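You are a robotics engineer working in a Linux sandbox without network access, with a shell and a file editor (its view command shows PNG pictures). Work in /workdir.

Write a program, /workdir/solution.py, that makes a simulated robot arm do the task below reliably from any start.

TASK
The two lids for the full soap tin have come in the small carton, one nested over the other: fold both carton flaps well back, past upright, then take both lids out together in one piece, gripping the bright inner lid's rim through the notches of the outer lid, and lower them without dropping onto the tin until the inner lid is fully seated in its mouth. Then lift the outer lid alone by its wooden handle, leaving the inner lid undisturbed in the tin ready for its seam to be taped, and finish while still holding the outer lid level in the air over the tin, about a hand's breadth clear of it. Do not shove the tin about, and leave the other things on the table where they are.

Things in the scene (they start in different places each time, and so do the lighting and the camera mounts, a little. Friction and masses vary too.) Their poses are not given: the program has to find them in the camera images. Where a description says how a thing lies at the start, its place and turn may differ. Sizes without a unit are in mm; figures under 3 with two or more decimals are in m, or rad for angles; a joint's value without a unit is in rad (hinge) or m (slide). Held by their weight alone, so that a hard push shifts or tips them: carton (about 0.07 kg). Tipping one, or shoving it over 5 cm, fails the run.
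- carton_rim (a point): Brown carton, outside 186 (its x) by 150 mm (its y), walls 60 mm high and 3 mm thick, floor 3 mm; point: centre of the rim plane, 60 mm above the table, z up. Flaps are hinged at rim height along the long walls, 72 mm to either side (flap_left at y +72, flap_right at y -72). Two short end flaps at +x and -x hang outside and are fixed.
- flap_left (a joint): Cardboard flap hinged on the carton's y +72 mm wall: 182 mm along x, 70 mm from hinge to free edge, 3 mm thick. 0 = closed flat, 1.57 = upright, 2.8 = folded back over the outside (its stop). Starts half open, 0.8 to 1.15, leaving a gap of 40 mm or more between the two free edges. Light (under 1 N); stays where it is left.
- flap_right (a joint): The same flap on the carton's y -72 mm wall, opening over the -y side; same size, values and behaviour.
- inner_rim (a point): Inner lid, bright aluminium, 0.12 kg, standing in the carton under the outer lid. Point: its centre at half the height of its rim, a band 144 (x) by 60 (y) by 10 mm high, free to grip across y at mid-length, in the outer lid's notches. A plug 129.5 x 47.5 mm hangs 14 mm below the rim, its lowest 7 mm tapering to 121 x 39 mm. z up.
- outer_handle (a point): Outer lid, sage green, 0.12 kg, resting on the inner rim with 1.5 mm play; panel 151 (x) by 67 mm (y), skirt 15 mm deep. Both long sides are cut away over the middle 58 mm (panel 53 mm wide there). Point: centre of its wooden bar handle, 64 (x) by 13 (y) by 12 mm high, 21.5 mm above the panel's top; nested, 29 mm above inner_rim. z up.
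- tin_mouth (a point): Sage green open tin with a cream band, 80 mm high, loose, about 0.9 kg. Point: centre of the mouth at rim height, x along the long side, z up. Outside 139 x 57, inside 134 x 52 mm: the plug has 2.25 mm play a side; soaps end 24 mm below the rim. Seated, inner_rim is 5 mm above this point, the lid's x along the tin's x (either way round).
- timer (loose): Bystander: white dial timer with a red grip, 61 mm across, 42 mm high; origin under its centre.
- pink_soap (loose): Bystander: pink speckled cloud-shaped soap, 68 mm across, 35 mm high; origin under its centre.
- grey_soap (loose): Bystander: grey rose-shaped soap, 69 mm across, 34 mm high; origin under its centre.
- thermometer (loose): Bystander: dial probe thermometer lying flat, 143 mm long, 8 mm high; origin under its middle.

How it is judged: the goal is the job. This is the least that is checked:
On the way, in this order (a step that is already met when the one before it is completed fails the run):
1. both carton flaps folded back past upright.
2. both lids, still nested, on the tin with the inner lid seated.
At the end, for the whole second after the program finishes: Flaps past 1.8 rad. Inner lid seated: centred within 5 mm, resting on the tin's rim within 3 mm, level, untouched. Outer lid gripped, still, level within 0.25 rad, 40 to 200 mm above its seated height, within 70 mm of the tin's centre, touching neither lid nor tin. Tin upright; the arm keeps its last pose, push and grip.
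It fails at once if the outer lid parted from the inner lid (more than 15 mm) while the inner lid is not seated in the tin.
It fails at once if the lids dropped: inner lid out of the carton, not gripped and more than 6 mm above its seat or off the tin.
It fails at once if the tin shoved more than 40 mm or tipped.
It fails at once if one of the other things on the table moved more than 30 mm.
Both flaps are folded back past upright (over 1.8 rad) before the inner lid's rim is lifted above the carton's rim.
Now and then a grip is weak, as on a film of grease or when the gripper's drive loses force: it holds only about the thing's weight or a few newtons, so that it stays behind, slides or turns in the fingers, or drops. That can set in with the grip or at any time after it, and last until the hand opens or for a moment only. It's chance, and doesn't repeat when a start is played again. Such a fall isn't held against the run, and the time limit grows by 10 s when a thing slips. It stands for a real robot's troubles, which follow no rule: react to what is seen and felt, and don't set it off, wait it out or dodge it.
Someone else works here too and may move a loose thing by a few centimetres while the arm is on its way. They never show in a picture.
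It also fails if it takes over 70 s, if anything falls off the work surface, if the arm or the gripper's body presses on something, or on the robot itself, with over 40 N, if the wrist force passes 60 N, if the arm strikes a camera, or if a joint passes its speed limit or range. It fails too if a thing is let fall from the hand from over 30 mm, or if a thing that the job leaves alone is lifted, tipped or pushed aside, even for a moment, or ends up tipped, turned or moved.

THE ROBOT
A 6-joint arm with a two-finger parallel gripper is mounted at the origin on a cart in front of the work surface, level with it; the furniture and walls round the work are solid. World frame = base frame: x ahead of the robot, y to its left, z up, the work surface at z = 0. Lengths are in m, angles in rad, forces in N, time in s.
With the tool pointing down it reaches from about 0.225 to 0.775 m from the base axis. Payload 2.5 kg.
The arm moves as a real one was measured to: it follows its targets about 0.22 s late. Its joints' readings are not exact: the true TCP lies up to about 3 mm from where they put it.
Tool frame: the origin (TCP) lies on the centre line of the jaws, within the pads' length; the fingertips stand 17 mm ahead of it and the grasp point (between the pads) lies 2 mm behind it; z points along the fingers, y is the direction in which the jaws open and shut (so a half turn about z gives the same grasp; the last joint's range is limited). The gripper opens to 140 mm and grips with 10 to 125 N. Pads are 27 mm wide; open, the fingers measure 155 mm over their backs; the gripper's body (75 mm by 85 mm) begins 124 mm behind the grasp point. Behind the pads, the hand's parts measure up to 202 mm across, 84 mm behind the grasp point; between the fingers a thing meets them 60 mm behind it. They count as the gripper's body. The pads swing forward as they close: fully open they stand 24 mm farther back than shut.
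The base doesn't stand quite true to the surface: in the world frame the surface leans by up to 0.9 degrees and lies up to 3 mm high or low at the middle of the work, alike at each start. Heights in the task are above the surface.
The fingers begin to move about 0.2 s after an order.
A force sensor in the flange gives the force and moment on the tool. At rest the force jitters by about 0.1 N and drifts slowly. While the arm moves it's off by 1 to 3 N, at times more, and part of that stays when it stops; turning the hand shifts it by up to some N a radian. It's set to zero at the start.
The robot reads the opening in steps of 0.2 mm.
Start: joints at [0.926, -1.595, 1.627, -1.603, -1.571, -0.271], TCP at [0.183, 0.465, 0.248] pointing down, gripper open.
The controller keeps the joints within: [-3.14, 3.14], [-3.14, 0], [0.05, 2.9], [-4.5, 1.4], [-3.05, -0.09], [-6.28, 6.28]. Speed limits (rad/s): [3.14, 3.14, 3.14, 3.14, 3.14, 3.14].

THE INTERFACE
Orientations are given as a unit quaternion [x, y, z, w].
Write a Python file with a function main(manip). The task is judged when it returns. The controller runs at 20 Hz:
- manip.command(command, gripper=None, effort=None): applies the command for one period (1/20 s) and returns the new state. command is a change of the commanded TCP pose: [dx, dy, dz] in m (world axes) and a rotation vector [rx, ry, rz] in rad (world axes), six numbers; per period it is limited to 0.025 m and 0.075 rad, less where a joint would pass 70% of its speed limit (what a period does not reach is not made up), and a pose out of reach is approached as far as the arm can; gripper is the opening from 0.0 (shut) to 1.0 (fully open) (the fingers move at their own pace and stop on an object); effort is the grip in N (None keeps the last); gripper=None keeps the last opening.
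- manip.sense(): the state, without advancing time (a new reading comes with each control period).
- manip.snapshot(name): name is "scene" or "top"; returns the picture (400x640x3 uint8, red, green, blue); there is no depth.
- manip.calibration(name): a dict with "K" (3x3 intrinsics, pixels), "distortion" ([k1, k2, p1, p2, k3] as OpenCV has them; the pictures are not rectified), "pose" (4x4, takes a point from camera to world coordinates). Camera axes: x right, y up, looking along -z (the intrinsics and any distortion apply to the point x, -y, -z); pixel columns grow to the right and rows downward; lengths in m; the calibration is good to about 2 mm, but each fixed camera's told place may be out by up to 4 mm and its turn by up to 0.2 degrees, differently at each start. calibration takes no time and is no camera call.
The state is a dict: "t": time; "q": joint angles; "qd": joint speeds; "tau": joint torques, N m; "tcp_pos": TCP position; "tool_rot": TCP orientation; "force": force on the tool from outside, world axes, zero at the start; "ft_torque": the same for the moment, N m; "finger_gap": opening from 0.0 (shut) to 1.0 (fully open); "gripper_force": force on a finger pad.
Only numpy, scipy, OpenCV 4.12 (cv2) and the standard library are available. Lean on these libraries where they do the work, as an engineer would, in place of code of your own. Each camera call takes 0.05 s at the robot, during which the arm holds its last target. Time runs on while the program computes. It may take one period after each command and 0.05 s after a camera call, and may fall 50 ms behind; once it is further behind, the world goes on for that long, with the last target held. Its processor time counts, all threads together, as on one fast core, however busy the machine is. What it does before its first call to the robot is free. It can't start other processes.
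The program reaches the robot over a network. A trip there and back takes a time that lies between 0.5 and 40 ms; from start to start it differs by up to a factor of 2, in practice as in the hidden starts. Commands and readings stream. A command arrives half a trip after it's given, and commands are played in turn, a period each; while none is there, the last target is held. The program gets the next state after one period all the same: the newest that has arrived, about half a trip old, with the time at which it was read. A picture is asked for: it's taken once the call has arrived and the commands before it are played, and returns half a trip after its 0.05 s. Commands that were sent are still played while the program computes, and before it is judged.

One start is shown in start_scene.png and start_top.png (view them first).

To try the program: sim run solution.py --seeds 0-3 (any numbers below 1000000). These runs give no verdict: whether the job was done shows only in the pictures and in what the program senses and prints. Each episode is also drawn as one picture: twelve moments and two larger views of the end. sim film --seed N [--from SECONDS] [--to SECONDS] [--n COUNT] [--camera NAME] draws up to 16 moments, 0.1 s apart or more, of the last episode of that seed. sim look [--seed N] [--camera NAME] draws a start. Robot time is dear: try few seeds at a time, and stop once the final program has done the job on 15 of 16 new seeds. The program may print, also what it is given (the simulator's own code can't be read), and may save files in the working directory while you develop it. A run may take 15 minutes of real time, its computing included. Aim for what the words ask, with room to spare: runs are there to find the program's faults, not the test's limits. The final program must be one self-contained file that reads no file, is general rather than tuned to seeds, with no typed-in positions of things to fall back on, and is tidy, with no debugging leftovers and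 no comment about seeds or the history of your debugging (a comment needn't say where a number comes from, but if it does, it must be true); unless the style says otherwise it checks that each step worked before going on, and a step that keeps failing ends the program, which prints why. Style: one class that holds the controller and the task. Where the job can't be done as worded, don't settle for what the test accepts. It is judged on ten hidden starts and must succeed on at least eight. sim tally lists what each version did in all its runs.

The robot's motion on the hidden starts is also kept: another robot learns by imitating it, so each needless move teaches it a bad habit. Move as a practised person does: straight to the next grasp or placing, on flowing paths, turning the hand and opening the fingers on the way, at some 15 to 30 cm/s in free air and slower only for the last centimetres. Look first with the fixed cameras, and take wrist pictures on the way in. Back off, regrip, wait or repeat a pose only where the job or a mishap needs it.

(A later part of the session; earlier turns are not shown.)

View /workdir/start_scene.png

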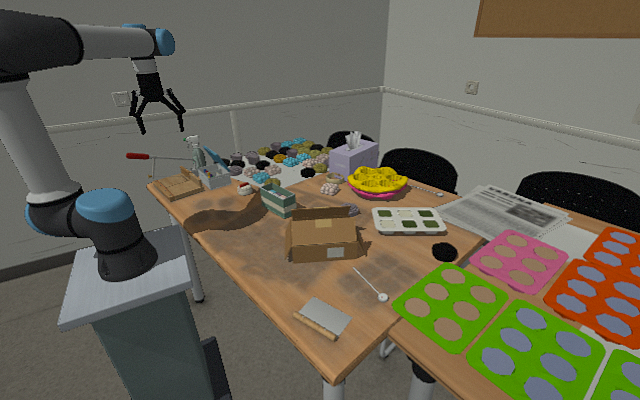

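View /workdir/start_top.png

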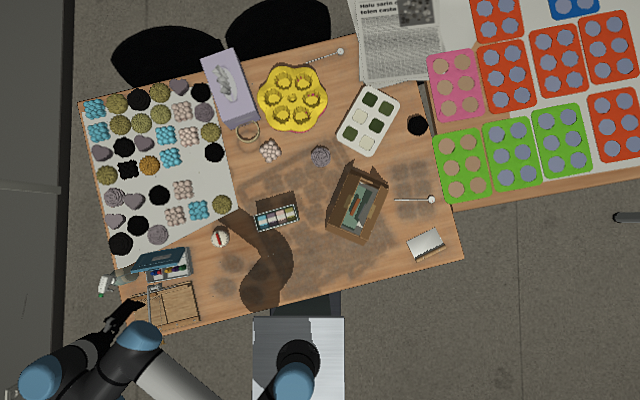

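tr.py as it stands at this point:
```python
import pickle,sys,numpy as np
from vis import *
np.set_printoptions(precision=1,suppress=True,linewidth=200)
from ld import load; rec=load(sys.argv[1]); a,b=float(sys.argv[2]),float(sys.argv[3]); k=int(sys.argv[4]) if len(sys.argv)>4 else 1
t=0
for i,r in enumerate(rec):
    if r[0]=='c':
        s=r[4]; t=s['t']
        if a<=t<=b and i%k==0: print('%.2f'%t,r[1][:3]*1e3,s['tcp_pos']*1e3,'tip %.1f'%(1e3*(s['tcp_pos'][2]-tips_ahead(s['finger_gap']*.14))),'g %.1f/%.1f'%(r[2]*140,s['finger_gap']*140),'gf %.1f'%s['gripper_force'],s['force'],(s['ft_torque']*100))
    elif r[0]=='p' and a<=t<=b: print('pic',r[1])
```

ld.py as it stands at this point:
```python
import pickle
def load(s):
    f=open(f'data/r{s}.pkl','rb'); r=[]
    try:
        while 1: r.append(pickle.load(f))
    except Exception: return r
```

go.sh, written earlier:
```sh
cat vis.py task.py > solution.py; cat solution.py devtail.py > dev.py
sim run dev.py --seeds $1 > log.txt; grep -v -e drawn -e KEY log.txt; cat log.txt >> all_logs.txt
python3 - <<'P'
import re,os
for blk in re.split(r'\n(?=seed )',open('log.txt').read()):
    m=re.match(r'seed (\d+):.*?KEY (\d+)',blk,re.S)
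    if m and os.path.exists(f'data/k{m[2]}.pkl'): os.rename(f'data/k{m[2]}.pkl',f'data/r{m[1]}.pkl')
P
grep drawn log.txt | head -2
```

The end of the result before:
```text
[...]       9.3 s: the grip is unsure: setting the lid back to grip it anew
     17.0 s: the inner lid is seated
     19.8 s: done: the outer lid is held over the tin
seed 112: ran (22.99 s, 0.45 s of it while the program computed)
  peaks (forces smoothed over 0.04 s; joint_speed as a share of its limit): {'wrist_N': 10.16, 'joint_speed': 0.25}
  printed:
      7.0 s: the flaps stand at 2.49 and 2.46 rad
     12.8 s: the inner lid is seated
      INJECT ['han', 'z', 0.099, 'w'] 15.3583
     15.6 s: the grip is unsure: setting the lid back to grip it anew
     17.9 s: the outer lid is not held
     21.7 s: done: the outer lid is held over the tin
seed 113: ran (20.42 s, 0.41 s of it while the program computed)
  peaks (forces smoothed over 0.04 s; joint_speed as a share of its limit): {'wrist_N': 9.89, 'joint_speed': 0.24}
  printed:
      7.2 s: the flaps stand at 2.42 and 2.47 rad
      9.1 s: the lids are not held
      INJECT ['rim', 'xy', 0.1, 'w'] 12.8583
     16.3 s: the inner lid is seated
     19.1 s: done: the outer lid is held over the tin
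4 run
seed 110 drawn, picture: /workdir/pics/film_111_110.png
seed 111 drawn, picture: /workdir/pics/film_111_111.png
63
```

```bash
cd /workdir; rm inject.json; python3 tr.py 113 8.4 9.3; python3 - <<'E'
import cv2,numpy as np
from ld import load
S=[x[4] for x in load(108) if x[0]=='c']; t=np.array([s['t'] for s in S]); p=np.array([s['tcp_pos'] for s in S]); v=np.linalg.norm(np.diff(p,axis=0),axis=1)/np.diff(t)
im=np.full((420,1500,3),255,np.uint8)
def pl(x,y,c): cv2.polylines(im,[np.c_[x*88,400-y].astype(np.int32)],False,c,2)
pl(t[1:],v*1200,(0,0,255)); pl(t,p[:,2]*1400,(255,0,0)); pl(t,np.array([s['finger_gap'] for s in S])*200,(0,160,0))
for k in range(17): cv2.putText(im,str(k),(k*88,416),0,.45,0)
cv2.imwrite('z.png',im)
E
```

View /workdir/z.png

```text
8.43 [0. 0. 0.] [ 521.6 -248.8   30.1] tip 18.6 g 55.5/76.1 gf 0.0 [ 1.3 -3.7  0.9] [-7.7 -0.1 13.6]
8.48 [0. 0. 0.] [ 521.6 -248.8   29.9] tip 16.4 g 55.5/63.7 gf 0.6 [ 1.6 -3.2  1.3] [-15.    1.   13.8]
8.53 [0. 0. 0.] [ 521.7 -248.9   30. ] tip 15.9 g 55.5/59.1 gf 19.7 [-0.  -3.4  7.7] [23.6 55.4 13. ]
8.58 [ 0. -0.  0.] [ 521.7 -248.9   30. ] tip 15.9 g 55.5/59.1 gf 19.6 [-0.3 -2.9  7.7] [25.3 58.9 13. ]
8.63 [ 0.  -0.   0.2] [ 521.7 -248.9   30. ] tip 15.9 g 55.5/59.1 gf 19.6 [-0.6 -2.9  8.1] [32.2 68.5 12.6]
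8.68 [ 0.  -0.   0.4] [ 521.7 -248.9   30. ] tip 15.9 g 55.5/58.9 gf 19.3 [ 1.3 -4.1  3.6] [-9.9  7.8 17.6]
8.73 [ 0.  -0.   0.8] [ 521.7 -248.9   29.8] tip 15.8 g 55.5/58.9 gf 19.4 [ 1.5 -4.2  3.4] [-18.   -2.4  17.8]
8.78 [ 0.  -0.   1.5] [ 521.7 -248.9   29.9] tip 15.8 g 55.5/58.9 gf 19.2 [ 2.  -4.3  0.6] [-23.5 -12.2  14.1]
8.83 [ 0.  -0.   2.4] [ 521.5 -248.8   30. ] tip 15.9 g 55.5/58.9 gf 19.0 [ 1.4 -4.1 -1. ] [-10.3  -2.2  14.2]
8.88 [ 0.  -0.   3.6] [ 521.5 -248.7   30.5] tip 16.4 g 55.5/58.9 gf 18.8 [ 1.9 -4.1 -1.3] [-12.    0.7  16.3]
8.93 [ 0. -0.  5.] [ 521.5 -248.7   31.5] tip 17.4 g 55.5/58.9 gf 18.4 [ 1.1 -3.9 -1.8] [-10.4   1.2  11.6]
8.98 [ 0.  -0.   6.3] [ 521.5 -248.7   33.3] tip 19.2 g 55.5/58.9 gf 18.3 [ 1.5 -4.  -1.3] [-5.7  0.8 13. ]
9.03 [ 0.  -0.   7.6] [ 521.4 -248.7   35.8] tip 21.7 g 55.5/58.9 gf 18.3 [ 1.9 -3.8 -2.1] [-0.9  0.5 15.4]
9.08 [ 0.  -0.   8.6] [ 521.5 -248.7   39.4] tip 25.3 g 55.5/58.6 gf 18.2 [ 1.5 -4.1 -1.8] [ 1.4 -1.1 14.8]
9.13 [ 0.  -0.   9.3] [ 521.6 -248.8   44.1] tip 29.7 g 55.5/55.8 gf 0.0 [ 2.2 -4.  -0.1] [-3.1 -0.9 17.2]
9.18 [0. 0. 0.] [ 521.7 -248.9   50. ] tip 35.5 g 84.0/55.5 gf 0.0 [ 1.7 -3.9 -1.3] [ 3.  -1.9 15. ]
9.23 [0. 0. 0.] [ 521.8 -249.    56.5] tip 42.0 g 84.0/55.5 gf 0.0 [ 2.2 -4.1  0.4] [-0.3 -1.3 17.2]
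9.28 [0. 0. 0.] [ 522.  -249.1   62.2] tip 47.7 g 84.0/55.5 gf 0.0 [ 1.8 -4.4  0.8] [ 2.1 -2.2 14.2]
```

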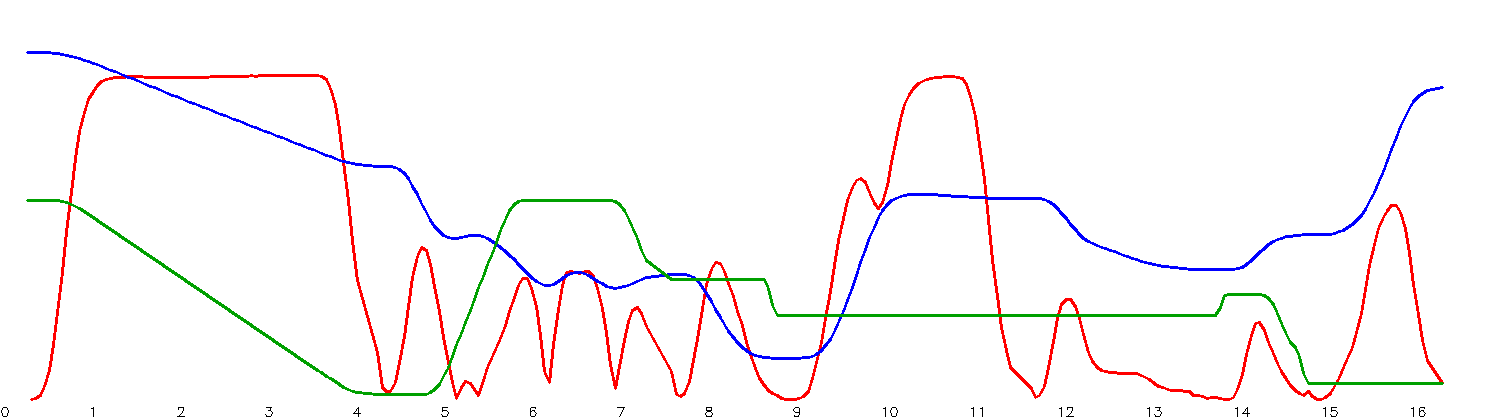

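```bash
cd /workdir; cat vis.py task.py > solution.py; python3 -m pyflakes solution.py 2>/dev/null; awk 'length>120{print FNR}' solution.py; sim run solution.py --seeds 200-207 | tee f1.txt | grep -v drawn
```

```text
seed 200: ran (18.21 s, 0.47 s of it while the program computed)
  peaks (forces smoothed over 0.04 s; joint_speed as a share of its limit): {'wrist_N': 11.83, 'joint_speed': 0.47}
  printed:
      7.5 s: the flaps stand at 2.42 and 2.53 rad
     14.1 s: the inner lid is seated
     16.9 s: done: the outer lid is held over the tin
seed 201: ran (17.47 s, 0.43 s of it while the program computed)
  peaks (forces smoothed over 0.04 s; joint_speed as a share of its limit): {'wrist_N': 10.99, 'joint_speed': 0.27}
  printed:
      7.3 s: the flaps stand at 2.41 and 2.50 rad
     13.4 s: the inner lid is seated
     16.1 s: done: the outer lid is held over the tin
seed 202: ran (18.05 s, 0.46 s of it while the program computed)
  peaks (forces smoothed over 0.04 s; joint_speed as a share of its limit): {'wrist_N': 14.62, 'joint_speed': 0.24}
  printed:
      7.6 s: the flaps stand at 2.46 and 2.49 rad
     14.0 s: the inner lid is seated
     16.7 s: done: the outer lid is held over the tin
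seed 203: ran (18.35 s, 0.48 s of it while the program computed)
  peaks (forces smoothed over 0.04 s; joint_speed as a share of its limit): {'wrist_N': 7.93, 'joint_speed': 0.27}
  printed:
      7.5 s: the flaps stand at 2.51 and 2.43 rad
     14.2 s: the inner lid is seated
     17.0 s: done: the outer lid is held over the tin
seed 204: ran (19.97 s, 0.57 s of it while the program computed)
  peaks (forces smoothed over 0.04 s; joint_speed as a share of its limit): {'wrist_N': 28.32, 'joint_speed': 0.23}
  printed:
      7.1 s: the flaps stand at 2.40 and 2.54 rad
     13.3 s: the plug did not go in
     15.9 s: the inner lid is seated
     18.6 s: done: the outer lid is held over the tin
seed 205: ran (17.32 s, 0.53 s of it while the program computed)
  peaks (forces smoothed over 0.04 s; joint_speed as a share of its limit): {'wrist_N': 14.03, 'joint_speed': 0.39}
  printed:
      7.1 s: the flaps stand at 2.47 and 2.49 rad
     13.2 s: the inner lid is seated
     16.0 s: done: the outer lid is held over the tin
seed 206: ran (18.36 s, 0.47 s of it while the program computed)
  peaks (forces smoothed over 0.04 s; joint_speed as a share of its limit): {'wrist_N': 11.05, 'joint_speed': 0.33}
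  printed:
      7.6 s: the flaps stand at 2.45 and 2.55 rad
     14.2 s: the inner lid is seated
     17.1 s: done: the outer lid is held over the tin
seed 207: ran (16.36 s, 0.52 s of it while the program computed)
  peaks (forces smoothed over 0.04 s; joint_speed as a share of its limit): {'wrist_N': 12.64, 'joint_speed': 0.19}
  printed:
      6.7 s: the flaps stand at 2.33 and 2.53 rad
     12.3 s: the inner lid is seated
     15.1 s: done: the outer lid is held over the tin
8 run
```

```bash
cd /workdir; sim run solution.py --seeds 208-215 | tee f2.txt | grep -v drawn; sim tally | tail -3; bash go.sh 204-204; python3 tr.py 204 11.3 13.2; python3 rp.py 10 15 204
```

View /workdir/z.png

```text
seed 208: ran (17.44 s, 0.46 s of it while the program computed)
  peaks (forces smoothed over 0.04 s; joint_speed as a share of its limit): {'wrist_N': 8.6, 'joint_speed': 0.23}
  printed:
      6.9 s: the flaps stand at 2.41 and 2.51 rad
     13.3 s: the inner lid is seated
     16.1 s: done: the outer lid is held over the tin
seed 209: ran (16.19 s, 0.45 s of it while the program computed)
  peaks (forces smoothed over 0.04 s; joint_speed as a share of its limit): {'wrist_N': 11.2, 'joint_speed': 0.46}
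  printed:
      6.1 s: the flaps stand at 2.39 and 2.52 rad
     12.1 s: the inner lid is seated
     14.9 s: done: the outer lid is held over the tin
seed 210: ran (16.62 s, 0.42 s of it while the program computed)
  peaks (forces smoothed over 0.04 s; joint_speed as a share of its limit): {'wrist_N': 12.14, 'joint_speed': 0.25}
  printed:
      6.6 s: the flaps stand at 2.28 and 2.54 rad
     12.5 s: the inner lid is seated
     15.3 s: done: the outer lid is held over the tin
seed 211: ran (17.12 s, 0.44 s of it while the program computed)
  peaks (forces smoothed over 0.04 s; joint_speed as a share of its limit): {'wrist_N': 10.87, 'joint_speed': 0.2}
  printed:
      6.0 s: the flaps stand at 2.42 and 2.51 rad
     12.1 s: the inner lid is seated
     13.6 s: the grip is unsure: setting the lid back to grip it anew
     15.8 s: done: the outer lid is held over the tin
seed 212: ran (16.7 s, 0.45 s of it while the program computed)
  peaks (forces smoothed over 0.04 s; joint_speed as a share of its limit): {'wrist_N': 8.04, 'joint_speed': 0.22}
  printed:
      6.5 s: the flaps stand at 2.52 and 2.47 rad
     12.6 s: the inner lid is seated
     15.4 s: done: the outer lid is held over the tin
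seed 213: ran (17.71 s, 0.45 s of it while the program computed)
  peaks (forces smoothed over 0.04 s; joint_speed as a share of its limit): {'wrist_N': 10.3, 'joint_speed': 0.42}
  printed:
      7.1 s: the flaps stand at 2.42 and 2.51 rad
     13.6 s: the inner lid is seated
     16.4 s: done: the outer lid is held over the tin
seed 214: ran (25.27 s, 0.42 s of it while the program computed)
  peaks (forces smoothed over 0.04 s; joint_speed as a share of its limit): {'wrist_N': 44.59, 'joint_speed': 0.26}
  printed:
      7.0 s: the flaps stand at 2.44 and 2.52 rad
      8.8 s: the grip is unsure: setting the lid back to grip it anew
      8.9 s: the lids are not held
     16.2 s: the inner lid is seated
     18.1 s: the grip is unsure: setting the lid back to grip it anew
     19.5 s: the outer lid is not held
     24.0 s: done: the outer lid is held over the tin
seed 215: ran (17.61 s, 0.45 s of it while the program computed)
  peaks (forces smoothed over 0.04 s; joint_speed as a share of its limit): {'wrist_N': 7.6, 'joint_speed': 0.24}
  printed:
      7.2 s: the flaps stand at 2.44 and 2.49 rad
     13.5 s: the inner lid is seated
     16.3 s: done: the outer lid is held over the tin
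8 run
version 12, dev.py: 5 runs, on seeds 103,106-109; peak wrist force 12 N, highest fall 84 mm, largest shift of a thing to be left alone 2 mm
version 13, dev.py: 4 runs, on seeds 110-113; peak wrist force 19 N, highest fall 1 mm, largest shift of a thing to be left alone 0 mm
version 14, solution.py as it stands: 16 runs, on seeds 200-215; peak wrist force 45 N, highest fall 5 mm, largest shift of a thing to be left alone 2 mm
seed 204: ran (17.17 s, 0.45 s of it while the program computed)
  peaks (forces smoothed over 0.04 s; joint_speed as a share of its limit): {'wrist_N': 12.64, 'joint_speed': 0.23}
  printed:
      7.1 s: the flaps stand at 2.41 and 2.52 rad
     13.1 s: the inner lid is seated
     15.8 s: done: the outer lid is held over the tin
1 run
seed 204 drawn, picture: /workdir/pics/film_128_204.png
11.32 [-0.5  4.5 -4.3] [471.7  69.1 142.5] tip 128.5 g 55.5/59.1 gf 18.4 [-0.4 -0.9 -1.7] [-11.5  -0.1  -0.4]
11.37 [-0.4  3.5 -4.3] [471.5  70.9 140.9] tip 126.8 g 55.5/59.1 gf 18.4 [ 0.1 -0.6 -1.5] [-8.8 -0.6  0.2]
11.42 [-0.2  2.  -4.1] [471.2  73.5 138.5] tip 124.4 g 55.5/59.1 gf 18.4 [-0.1 -1.1 -1.7] [-9.3 -0.4 -0.3]
11.47 [-0.1  0.7 -4.1] [470.9  76.5 135.5] tip 121.4 g 55.5/59.1 gf 18.4 [ 0.4 -0.4 -2. ] [-2.1 -0.5 -0.4]
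11.52 [-0.   0.1 -3.8] [470.5  79.4 132.1] tip 118.0 g 55.5/59.1 gf 18.4 [ 0.4 -0.1 -1.2] [-0.4  0.7 -0.1]
11.57 [ 0.   0.  -2.9] [470.2  81.9 128.4] tip 114.3 g 55.5/59.1 gf 18.4 [ 0.4 -0.3 -1.9] [ 4.6 -0.8 -0.6]
11.62 [ 0.   0.  -1.7] [470.   83.8 124.7] tip 110.6 g 55.5/59.1 gf 18.4 [ 0.1  0.6 -1.5] [ 6.4 -0.7  0.5]
11.67 [ 0.   0.  -0.6] [469.8  85.2 121.1] tip 107.0 g 55.5/59.1 gf 18.4 [-0.  -0.1 -2. ] [ 3.3 -1.1  0.4]
11.72 [ 0.   0.  -0.1] [469.6  86.1 117.9] tip 103.9 g 55.5/59.1 gf 18.4 [-0.1 -0.5 -2.2] [ 0.8 -1.1 -0.4]
11.77 [ 0.   0.  -1.1] [469.5  86.8 115.3] tip 101.2 g 55.5/59.1 gf 18.4 [-0.2  0.  -2.2] [-0.7  0.7 -0.5]
11.82 [ 0.   0.  -1.1] [469.4  87.2 113.3] tip 99.3 g 55.5/59.1 gf 18.4 [ 0.2  0.4 -2. ] [ 2.9 -2.   1.5]
11.87 [ 0.   0.  -1.1] [469.4  87.4 111.8] tip 97.8 g 55.5/59.1 gf 18.4 [ 0.8  0.4 -1.7] [ 1.5 -3.   1.5]
11.92 [ 0.   0.  -1.1] [469.4  87.6 110.5] tip 96.4 g 55.5/59.1 gf 18.4 [ 1.   0.2 -2. ] [-0.  -2.8  1.4]
11.97 [ 0.   0.  -1.1] [469.3  87.7 109.2] tip 95.2 g 55.5/59.1 gf 18.4 [ 0.2 -0.2 -1.7] [ 0.  -2.   0.8]
12.02 [ 0.   0.  -1.1] [469.3  87.8 108. ] tip 94.0 g 55.5/59.1 gf 18.4 [ 0.1 -0.  -1.1] [-0.7 -1.1  0.5]
12.07 [ 0.   0.  -1.1] [469.3  87.8 106.9] tip 92.8 g 55.5/59.1 gf 18.4 [-0.1 -0.1 -1.4] [-1.9 -0.7  0.4]
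12.12 [ 0.   0.  -1.1] [469.3  87.8 105.8] tip 91.7 g 55.5/59.1 gf 18.4 [ 0.2 -0.2 -1.2] [-1.4 -2.3  0.5]
12.17 [ 0.   0.  -1.1] [469.3  87.9 104.6] tip 90.6 g 55.5/59.1 gf 18.4 [-0.  -0.  -1.6] [-0.8  0.3 -0.1]
12.22 [ 0.   0.  -1.1] [469.3  87.9 103.5] tip 89.5 g 55.5/59.1 gf 18.4 [ 0.2  0.1 -1. ] [-0.8 -0.5  0.4]
12.27 [ 0.   0.  -1.1] [469.3  87.9 102.4] tip 88.4 g 55.5/59.1 gf 18.4 [ 0.   0.3 -1.2] [-0.6 -0.5  0.1]
12.32 [ 0.   0.  -1.1] [469.3  87.9 101.3] tip 87.3 g 55.5/59.1 gf 18.4 [-0.   0.2 -1.2] [-1.5 -2.3  0.6]
12.37 [ 0.   0.  -0.4] [469.3  87.9 100.2] tip 86.2 g 55.5/59.1 gf 18.4 [ 0.2  0.  -1.2] [-2.3 -2.3  0.4]
12.42 [ 0.   0.  -0.4] [469.3  87.9  99.1] tip 85.1 g 55.5/59.1 gf 18.4 [ 0.3 -0.1 -1.4] [-2.1 -3.3  0. ]
12.47 [ 0.   0.  -0.4] [469.3  87.9  98.2] tip 84.1 g 55.5/59.1 gf 18.4 [ 0.3  0.1 -1.4] [-1.7 -1.4  0.2]
12.52 [ 0.   0.  -0.4] [469.3  87.9  97.4] tip 83.3 g 55.5/59.1 gf 18.4 [ 0.2 -0.2 -1.1] [-2.5 -1.4  0.3]
12.57 [ 0.   0.  -0.4] [469.3  87.9  96.7] tip 82.6 g 55.5/59.1 gf 18.4 [ 0.6 -0.3 -1.7] [-2.2 -2.5  0.3]
12.62 [ 0.   0.  -0.4] [469.3  87.9  96.1] tip 82.1 g 55.5/59.1 gf 18.4 [ 0.1  0.1 -1.4] [-1.6 -0.8  0.4]
12.67 [ 0.   0.  -0.4] [469.3  87.9  95.6] tip 81.6 g 55.5/59.1 gf 18.4 [-0.1  0.4 -1.6] [ 0.1  0.2 -0.3]
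12.72 [ 0.   0.  -0.4] [469.3  87.9  95.2] tip 81.1 g 55.5/59.1 gf 18.4 [-0.4  0.2 -1.7] [ 0.6  1.  -0.5]
12.77 [ 0.   0.  -0.4] [469.3  87.9  94.8] tip 80.7 g 55.5/59.1 gf 18.4 [-0.1  0.4 -1.8] [-1.3  1.7 -0.2]
12.82 [ 0.   0.  -0.4] [469.3  87.9  94.4] tip 80.3 g 55.5/59.1 gf 18.4 [-0.1 -0.3 -1.5] [-1.8  0.2 -0.2]
12.87 [ 0.   0.  -0.4] [469.3  87.9  94. ] tip 80.0 g 55.5/59.1 gf 18.4 [ 0.1 -0.  -1.5] [-1.9  0.   0.1]
12.92 [ 0.   0.  -0.4] [469.3  87.9  93.7] tip 79.6 g 55.5/59.1 gf 18.4 [-0.3 -0.2 -1.3] [-2.2  0.9 -0. ]
12.97 [ 0.   0.  -0.4] [469.3  87.9  93.3] tip 79.2 g 55.5/59.1 gf 18.4 [-0.3  0.1 -0.8] [-1.4  2.1 -0.6]
13.02 [ 0.   0.  -0.4] [469.5  87.9  93.2] tip 79.1 g 55.5/59.1 gf 19.0 [-1.8  0.   7.1] [18.7 64.2  2.3]
13.07 [0.  0.  1.7] [469.7  87.9  93.1] tip 79.0 g 55.5/59.1 gf 19.4 [-2.5 -0.1 12. ] [27.9 97.2  4.1]
13.12 [0. 0. 0.] [469.8  87.9  93. ] tip 79.0 g 74.0/59.1 gf 19.6 [-3.2  0.1 14.5] [ 33.2 117.1   3.6]
13.17 [0. 0. 0.] [469.9  87.9  93.1] tip 79.0 g 74.0/59.1 gf 19.3 [-2.4 -0.1 10.9] [26.9 80.3  2.9]
  7.1 s: the flaps stand at 2.41 and 2.52 rad
204 tin_shape 11.0 [0.4717 0.0828 0.08   0.5286 0.     0.    ] d [0.0004 0.0002 0.     0.0012 0.     0.    ] 0.50
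204 lid_shape 11.0 [0.4742 0.0617 0.1358 0.5244 0.0003 0.0004] d [-0.0004 -0.0051 -0.0006 -0.0002  0.      0.    ] 0.76
204 lid_shape 11.0 [0.4742 0.0617 0.1354 0.5242 0.0003 0.003 ] d [-0.0001  0.     -0.0004 -0.0002  0.      0.0027] 0.76
 13.1 s: the inner lid is seated
 15.8 s: done: the outer lid is held over the tin
```

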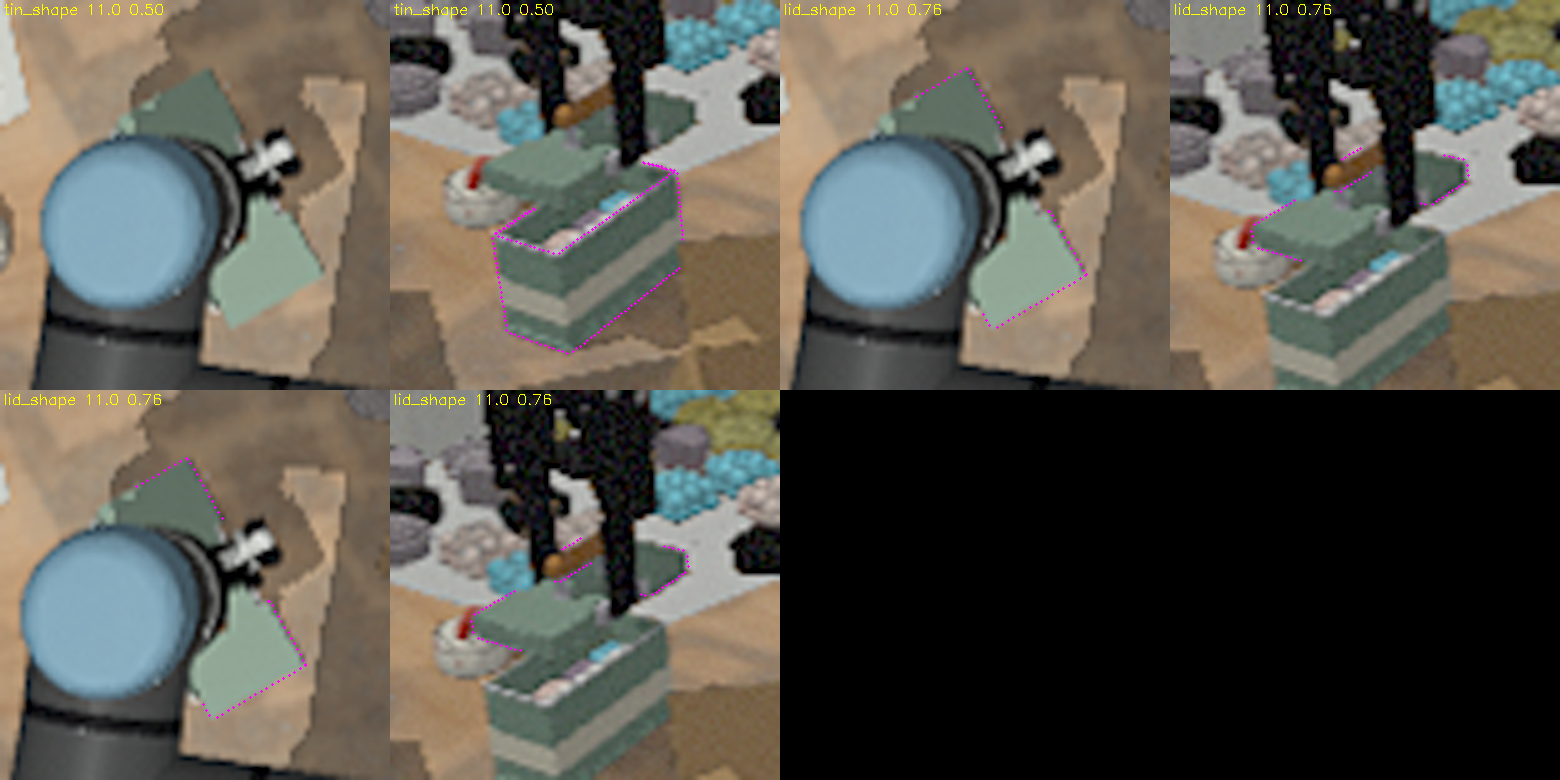

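```bash
cd /workdir; python3 - <<'E'
import re,cv2,numpy as np
fs=re.findall(r'picture: (\S+)',open('f1.txt').read()+open('f2.txt').read()); o=[]
for f in fs:
    im=cv2.imread(f); H=im.shape[0]; a=im[H-450:,:]
    t=np.hstack([a[130:370,170:450],a[130:370,770:1020]]); cv2.putText(t,f[-7:-4],(3,16),0,.6,(0,255,255),2); o.append(t)
print(len(o)); o+=[o[0]*0]*(18-len(o))
cv2.imwrite('z.png',np.vstack([np.hstack(o[i:i+3]) for i in range(0,18,3)]))
E
sim film --seed 214 --from 17.5 --to 22.5 --n 16 --camera scene
```

View /workdir/z.png

```text
16
picture: /workdir/pics/part_1_214.png
```

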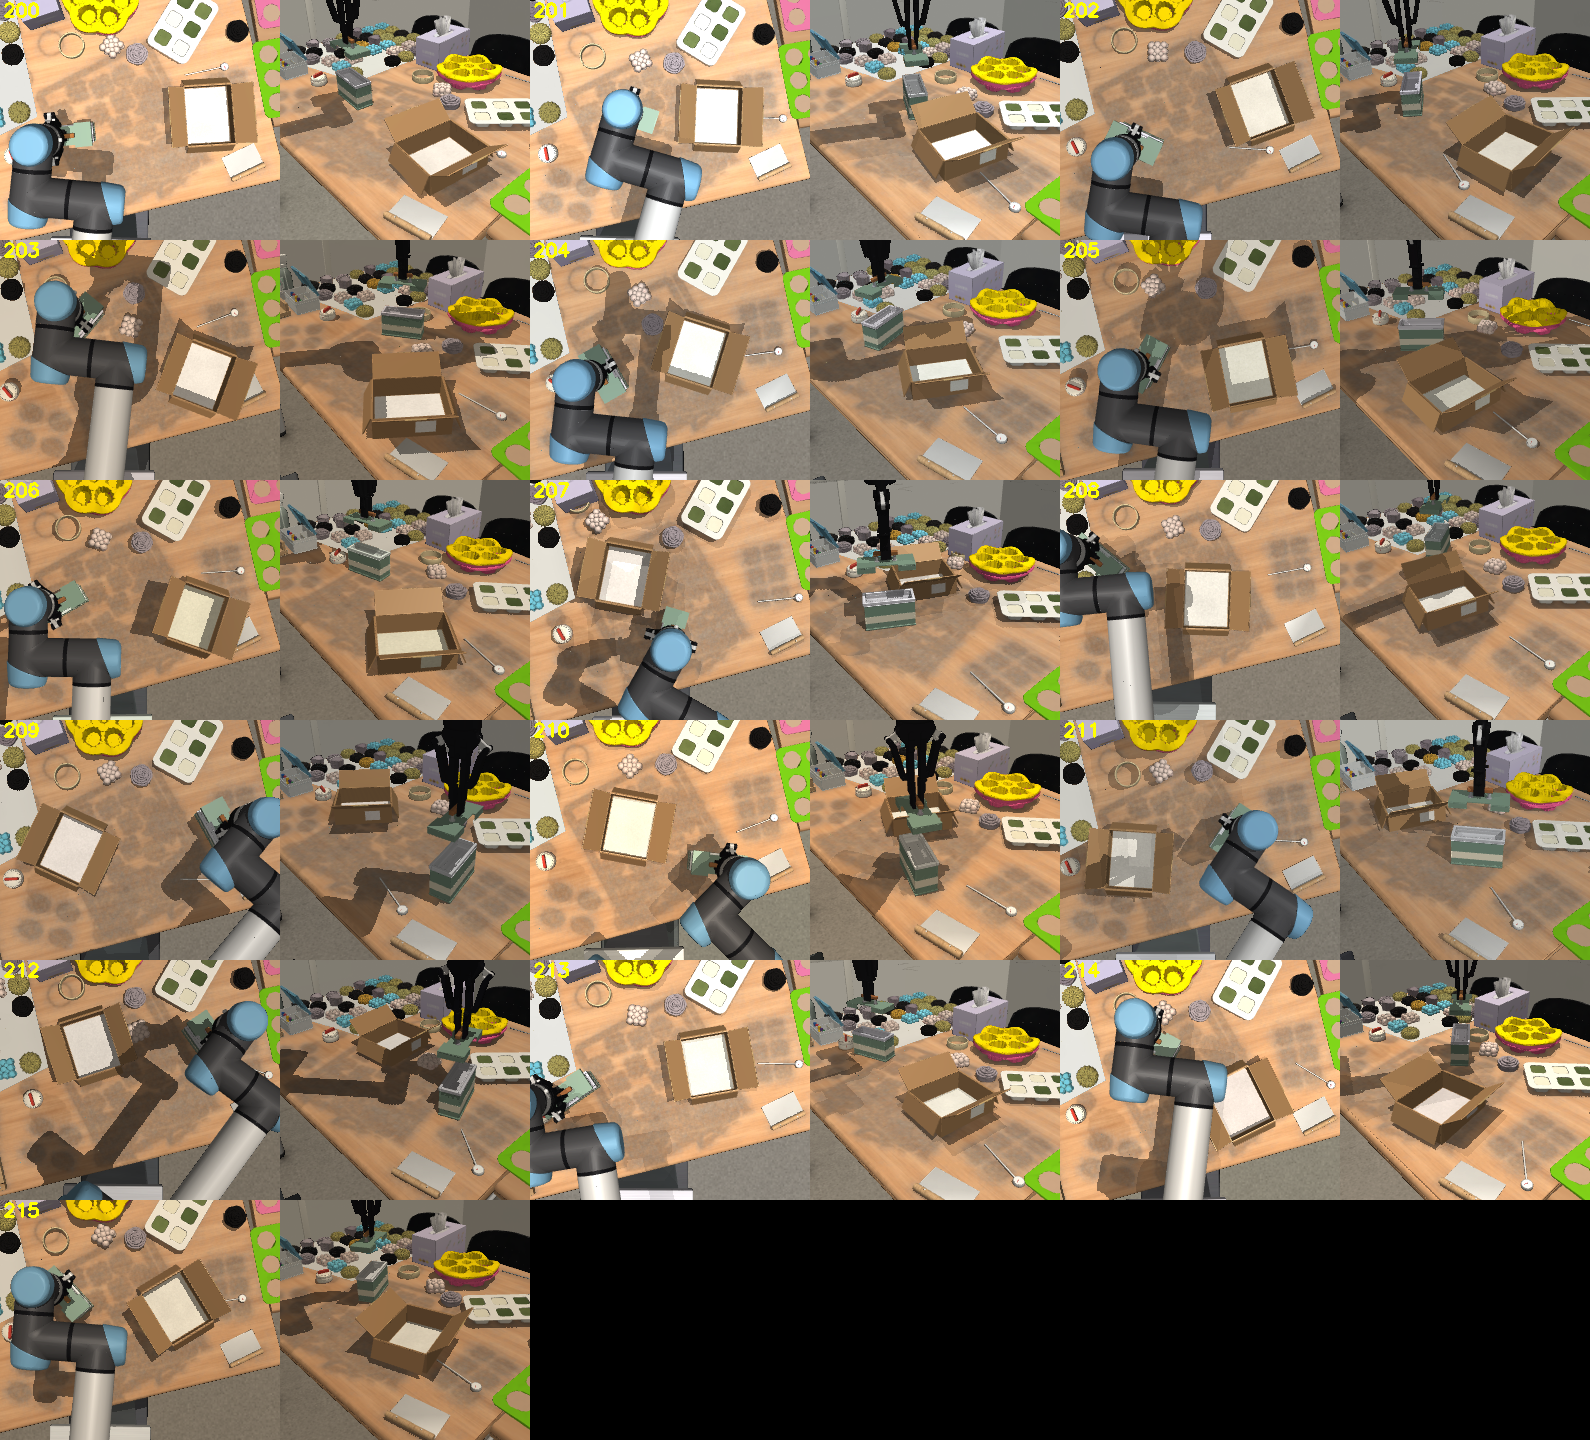

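```bash
cd /workdir && cat vis.py task.py | cmp - solution.py && echo same; python3 -m py_compile solution.py && wc -l solution.py; sim tally | tail -40
```

View /workdir/pics/part_1_214.png

```text
same
945 solution.py
versions 1-2: 18 runs
version 3, probe.py: 2 runs, on seeds 8-9; peak wrist force 61 N, highest fall 0 mm, largest shift of a thing to be left alone 0 mm
version 4, probe.py: 3 runs, on seeds 7-9; peak wrist force 32 N, highest fall 0 mm, largest shift of a thing to be left alone 0 mm
version 5, dev.py: 2 runs, on seeds 0-1; peak wrist force 63 N, highest fall 0 mm, largest shift of a thing to be left alone 0 mm
version 6, dev.py: 2 runs, on seeds 0-1; peak wrist force 19 N, highest fall 0 mm, largest shift of a thing to be left alone 0 mm
version 7, dev.py: 14 runs, on seeds 1-14; peak wrist force 19 N, highest fall 1 mm, largest shift of a thing to be left alone 123 mm
version 8, dev.py: 13 runs, on seeds 11,15-26; peak wrist force 60 N, highest fall 3 mm, largest shift of a thing to be left alone 4 mm
version 9, grab.py: 36 runs, on seeds 100-135; peak wrist force 0 N, highest fall 0 mm, largest shift of a thing to be left alone 0 mm
version 10, dev.py: 6 runs, on seeds 16-19,26-27; peak wrist force 11 N, highest fall 0 mm, largest shift of a thing to be left alone 0 mm
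version 11, dev.py: 6 runs, on seeds 100-105; peak wrist force 12 N, highest fall 74 mm, largest shift of a thing to be left alone 19 mm
version 12, dev.py: 5 runs, on seeds 103,106-109; peak wrist force 12 N, highest fall 84 mm, largest shift of a thing to be left alone 2 mm
version 13, dev.py: 5 runs, on seeds 110-113,204; peak wrist force 19 N, highest fall 1 mm, largest shift of a thing to be left alone 0 mm
version 14, solution.py as it stands: 16 runs, on seeds 200-215; peak wrist force 45 N, highest fall 5 mm, largest shift of a thing to be left alone 2 mm
```

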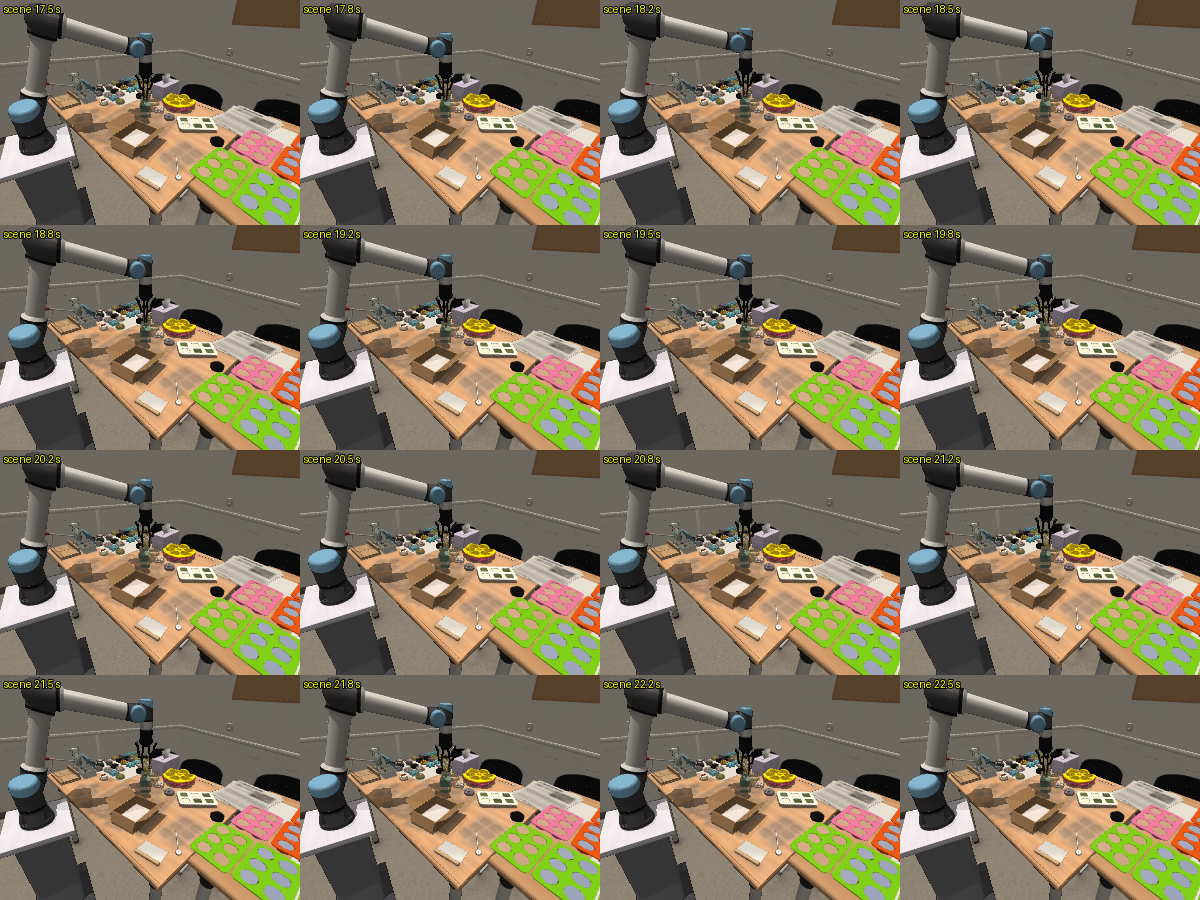

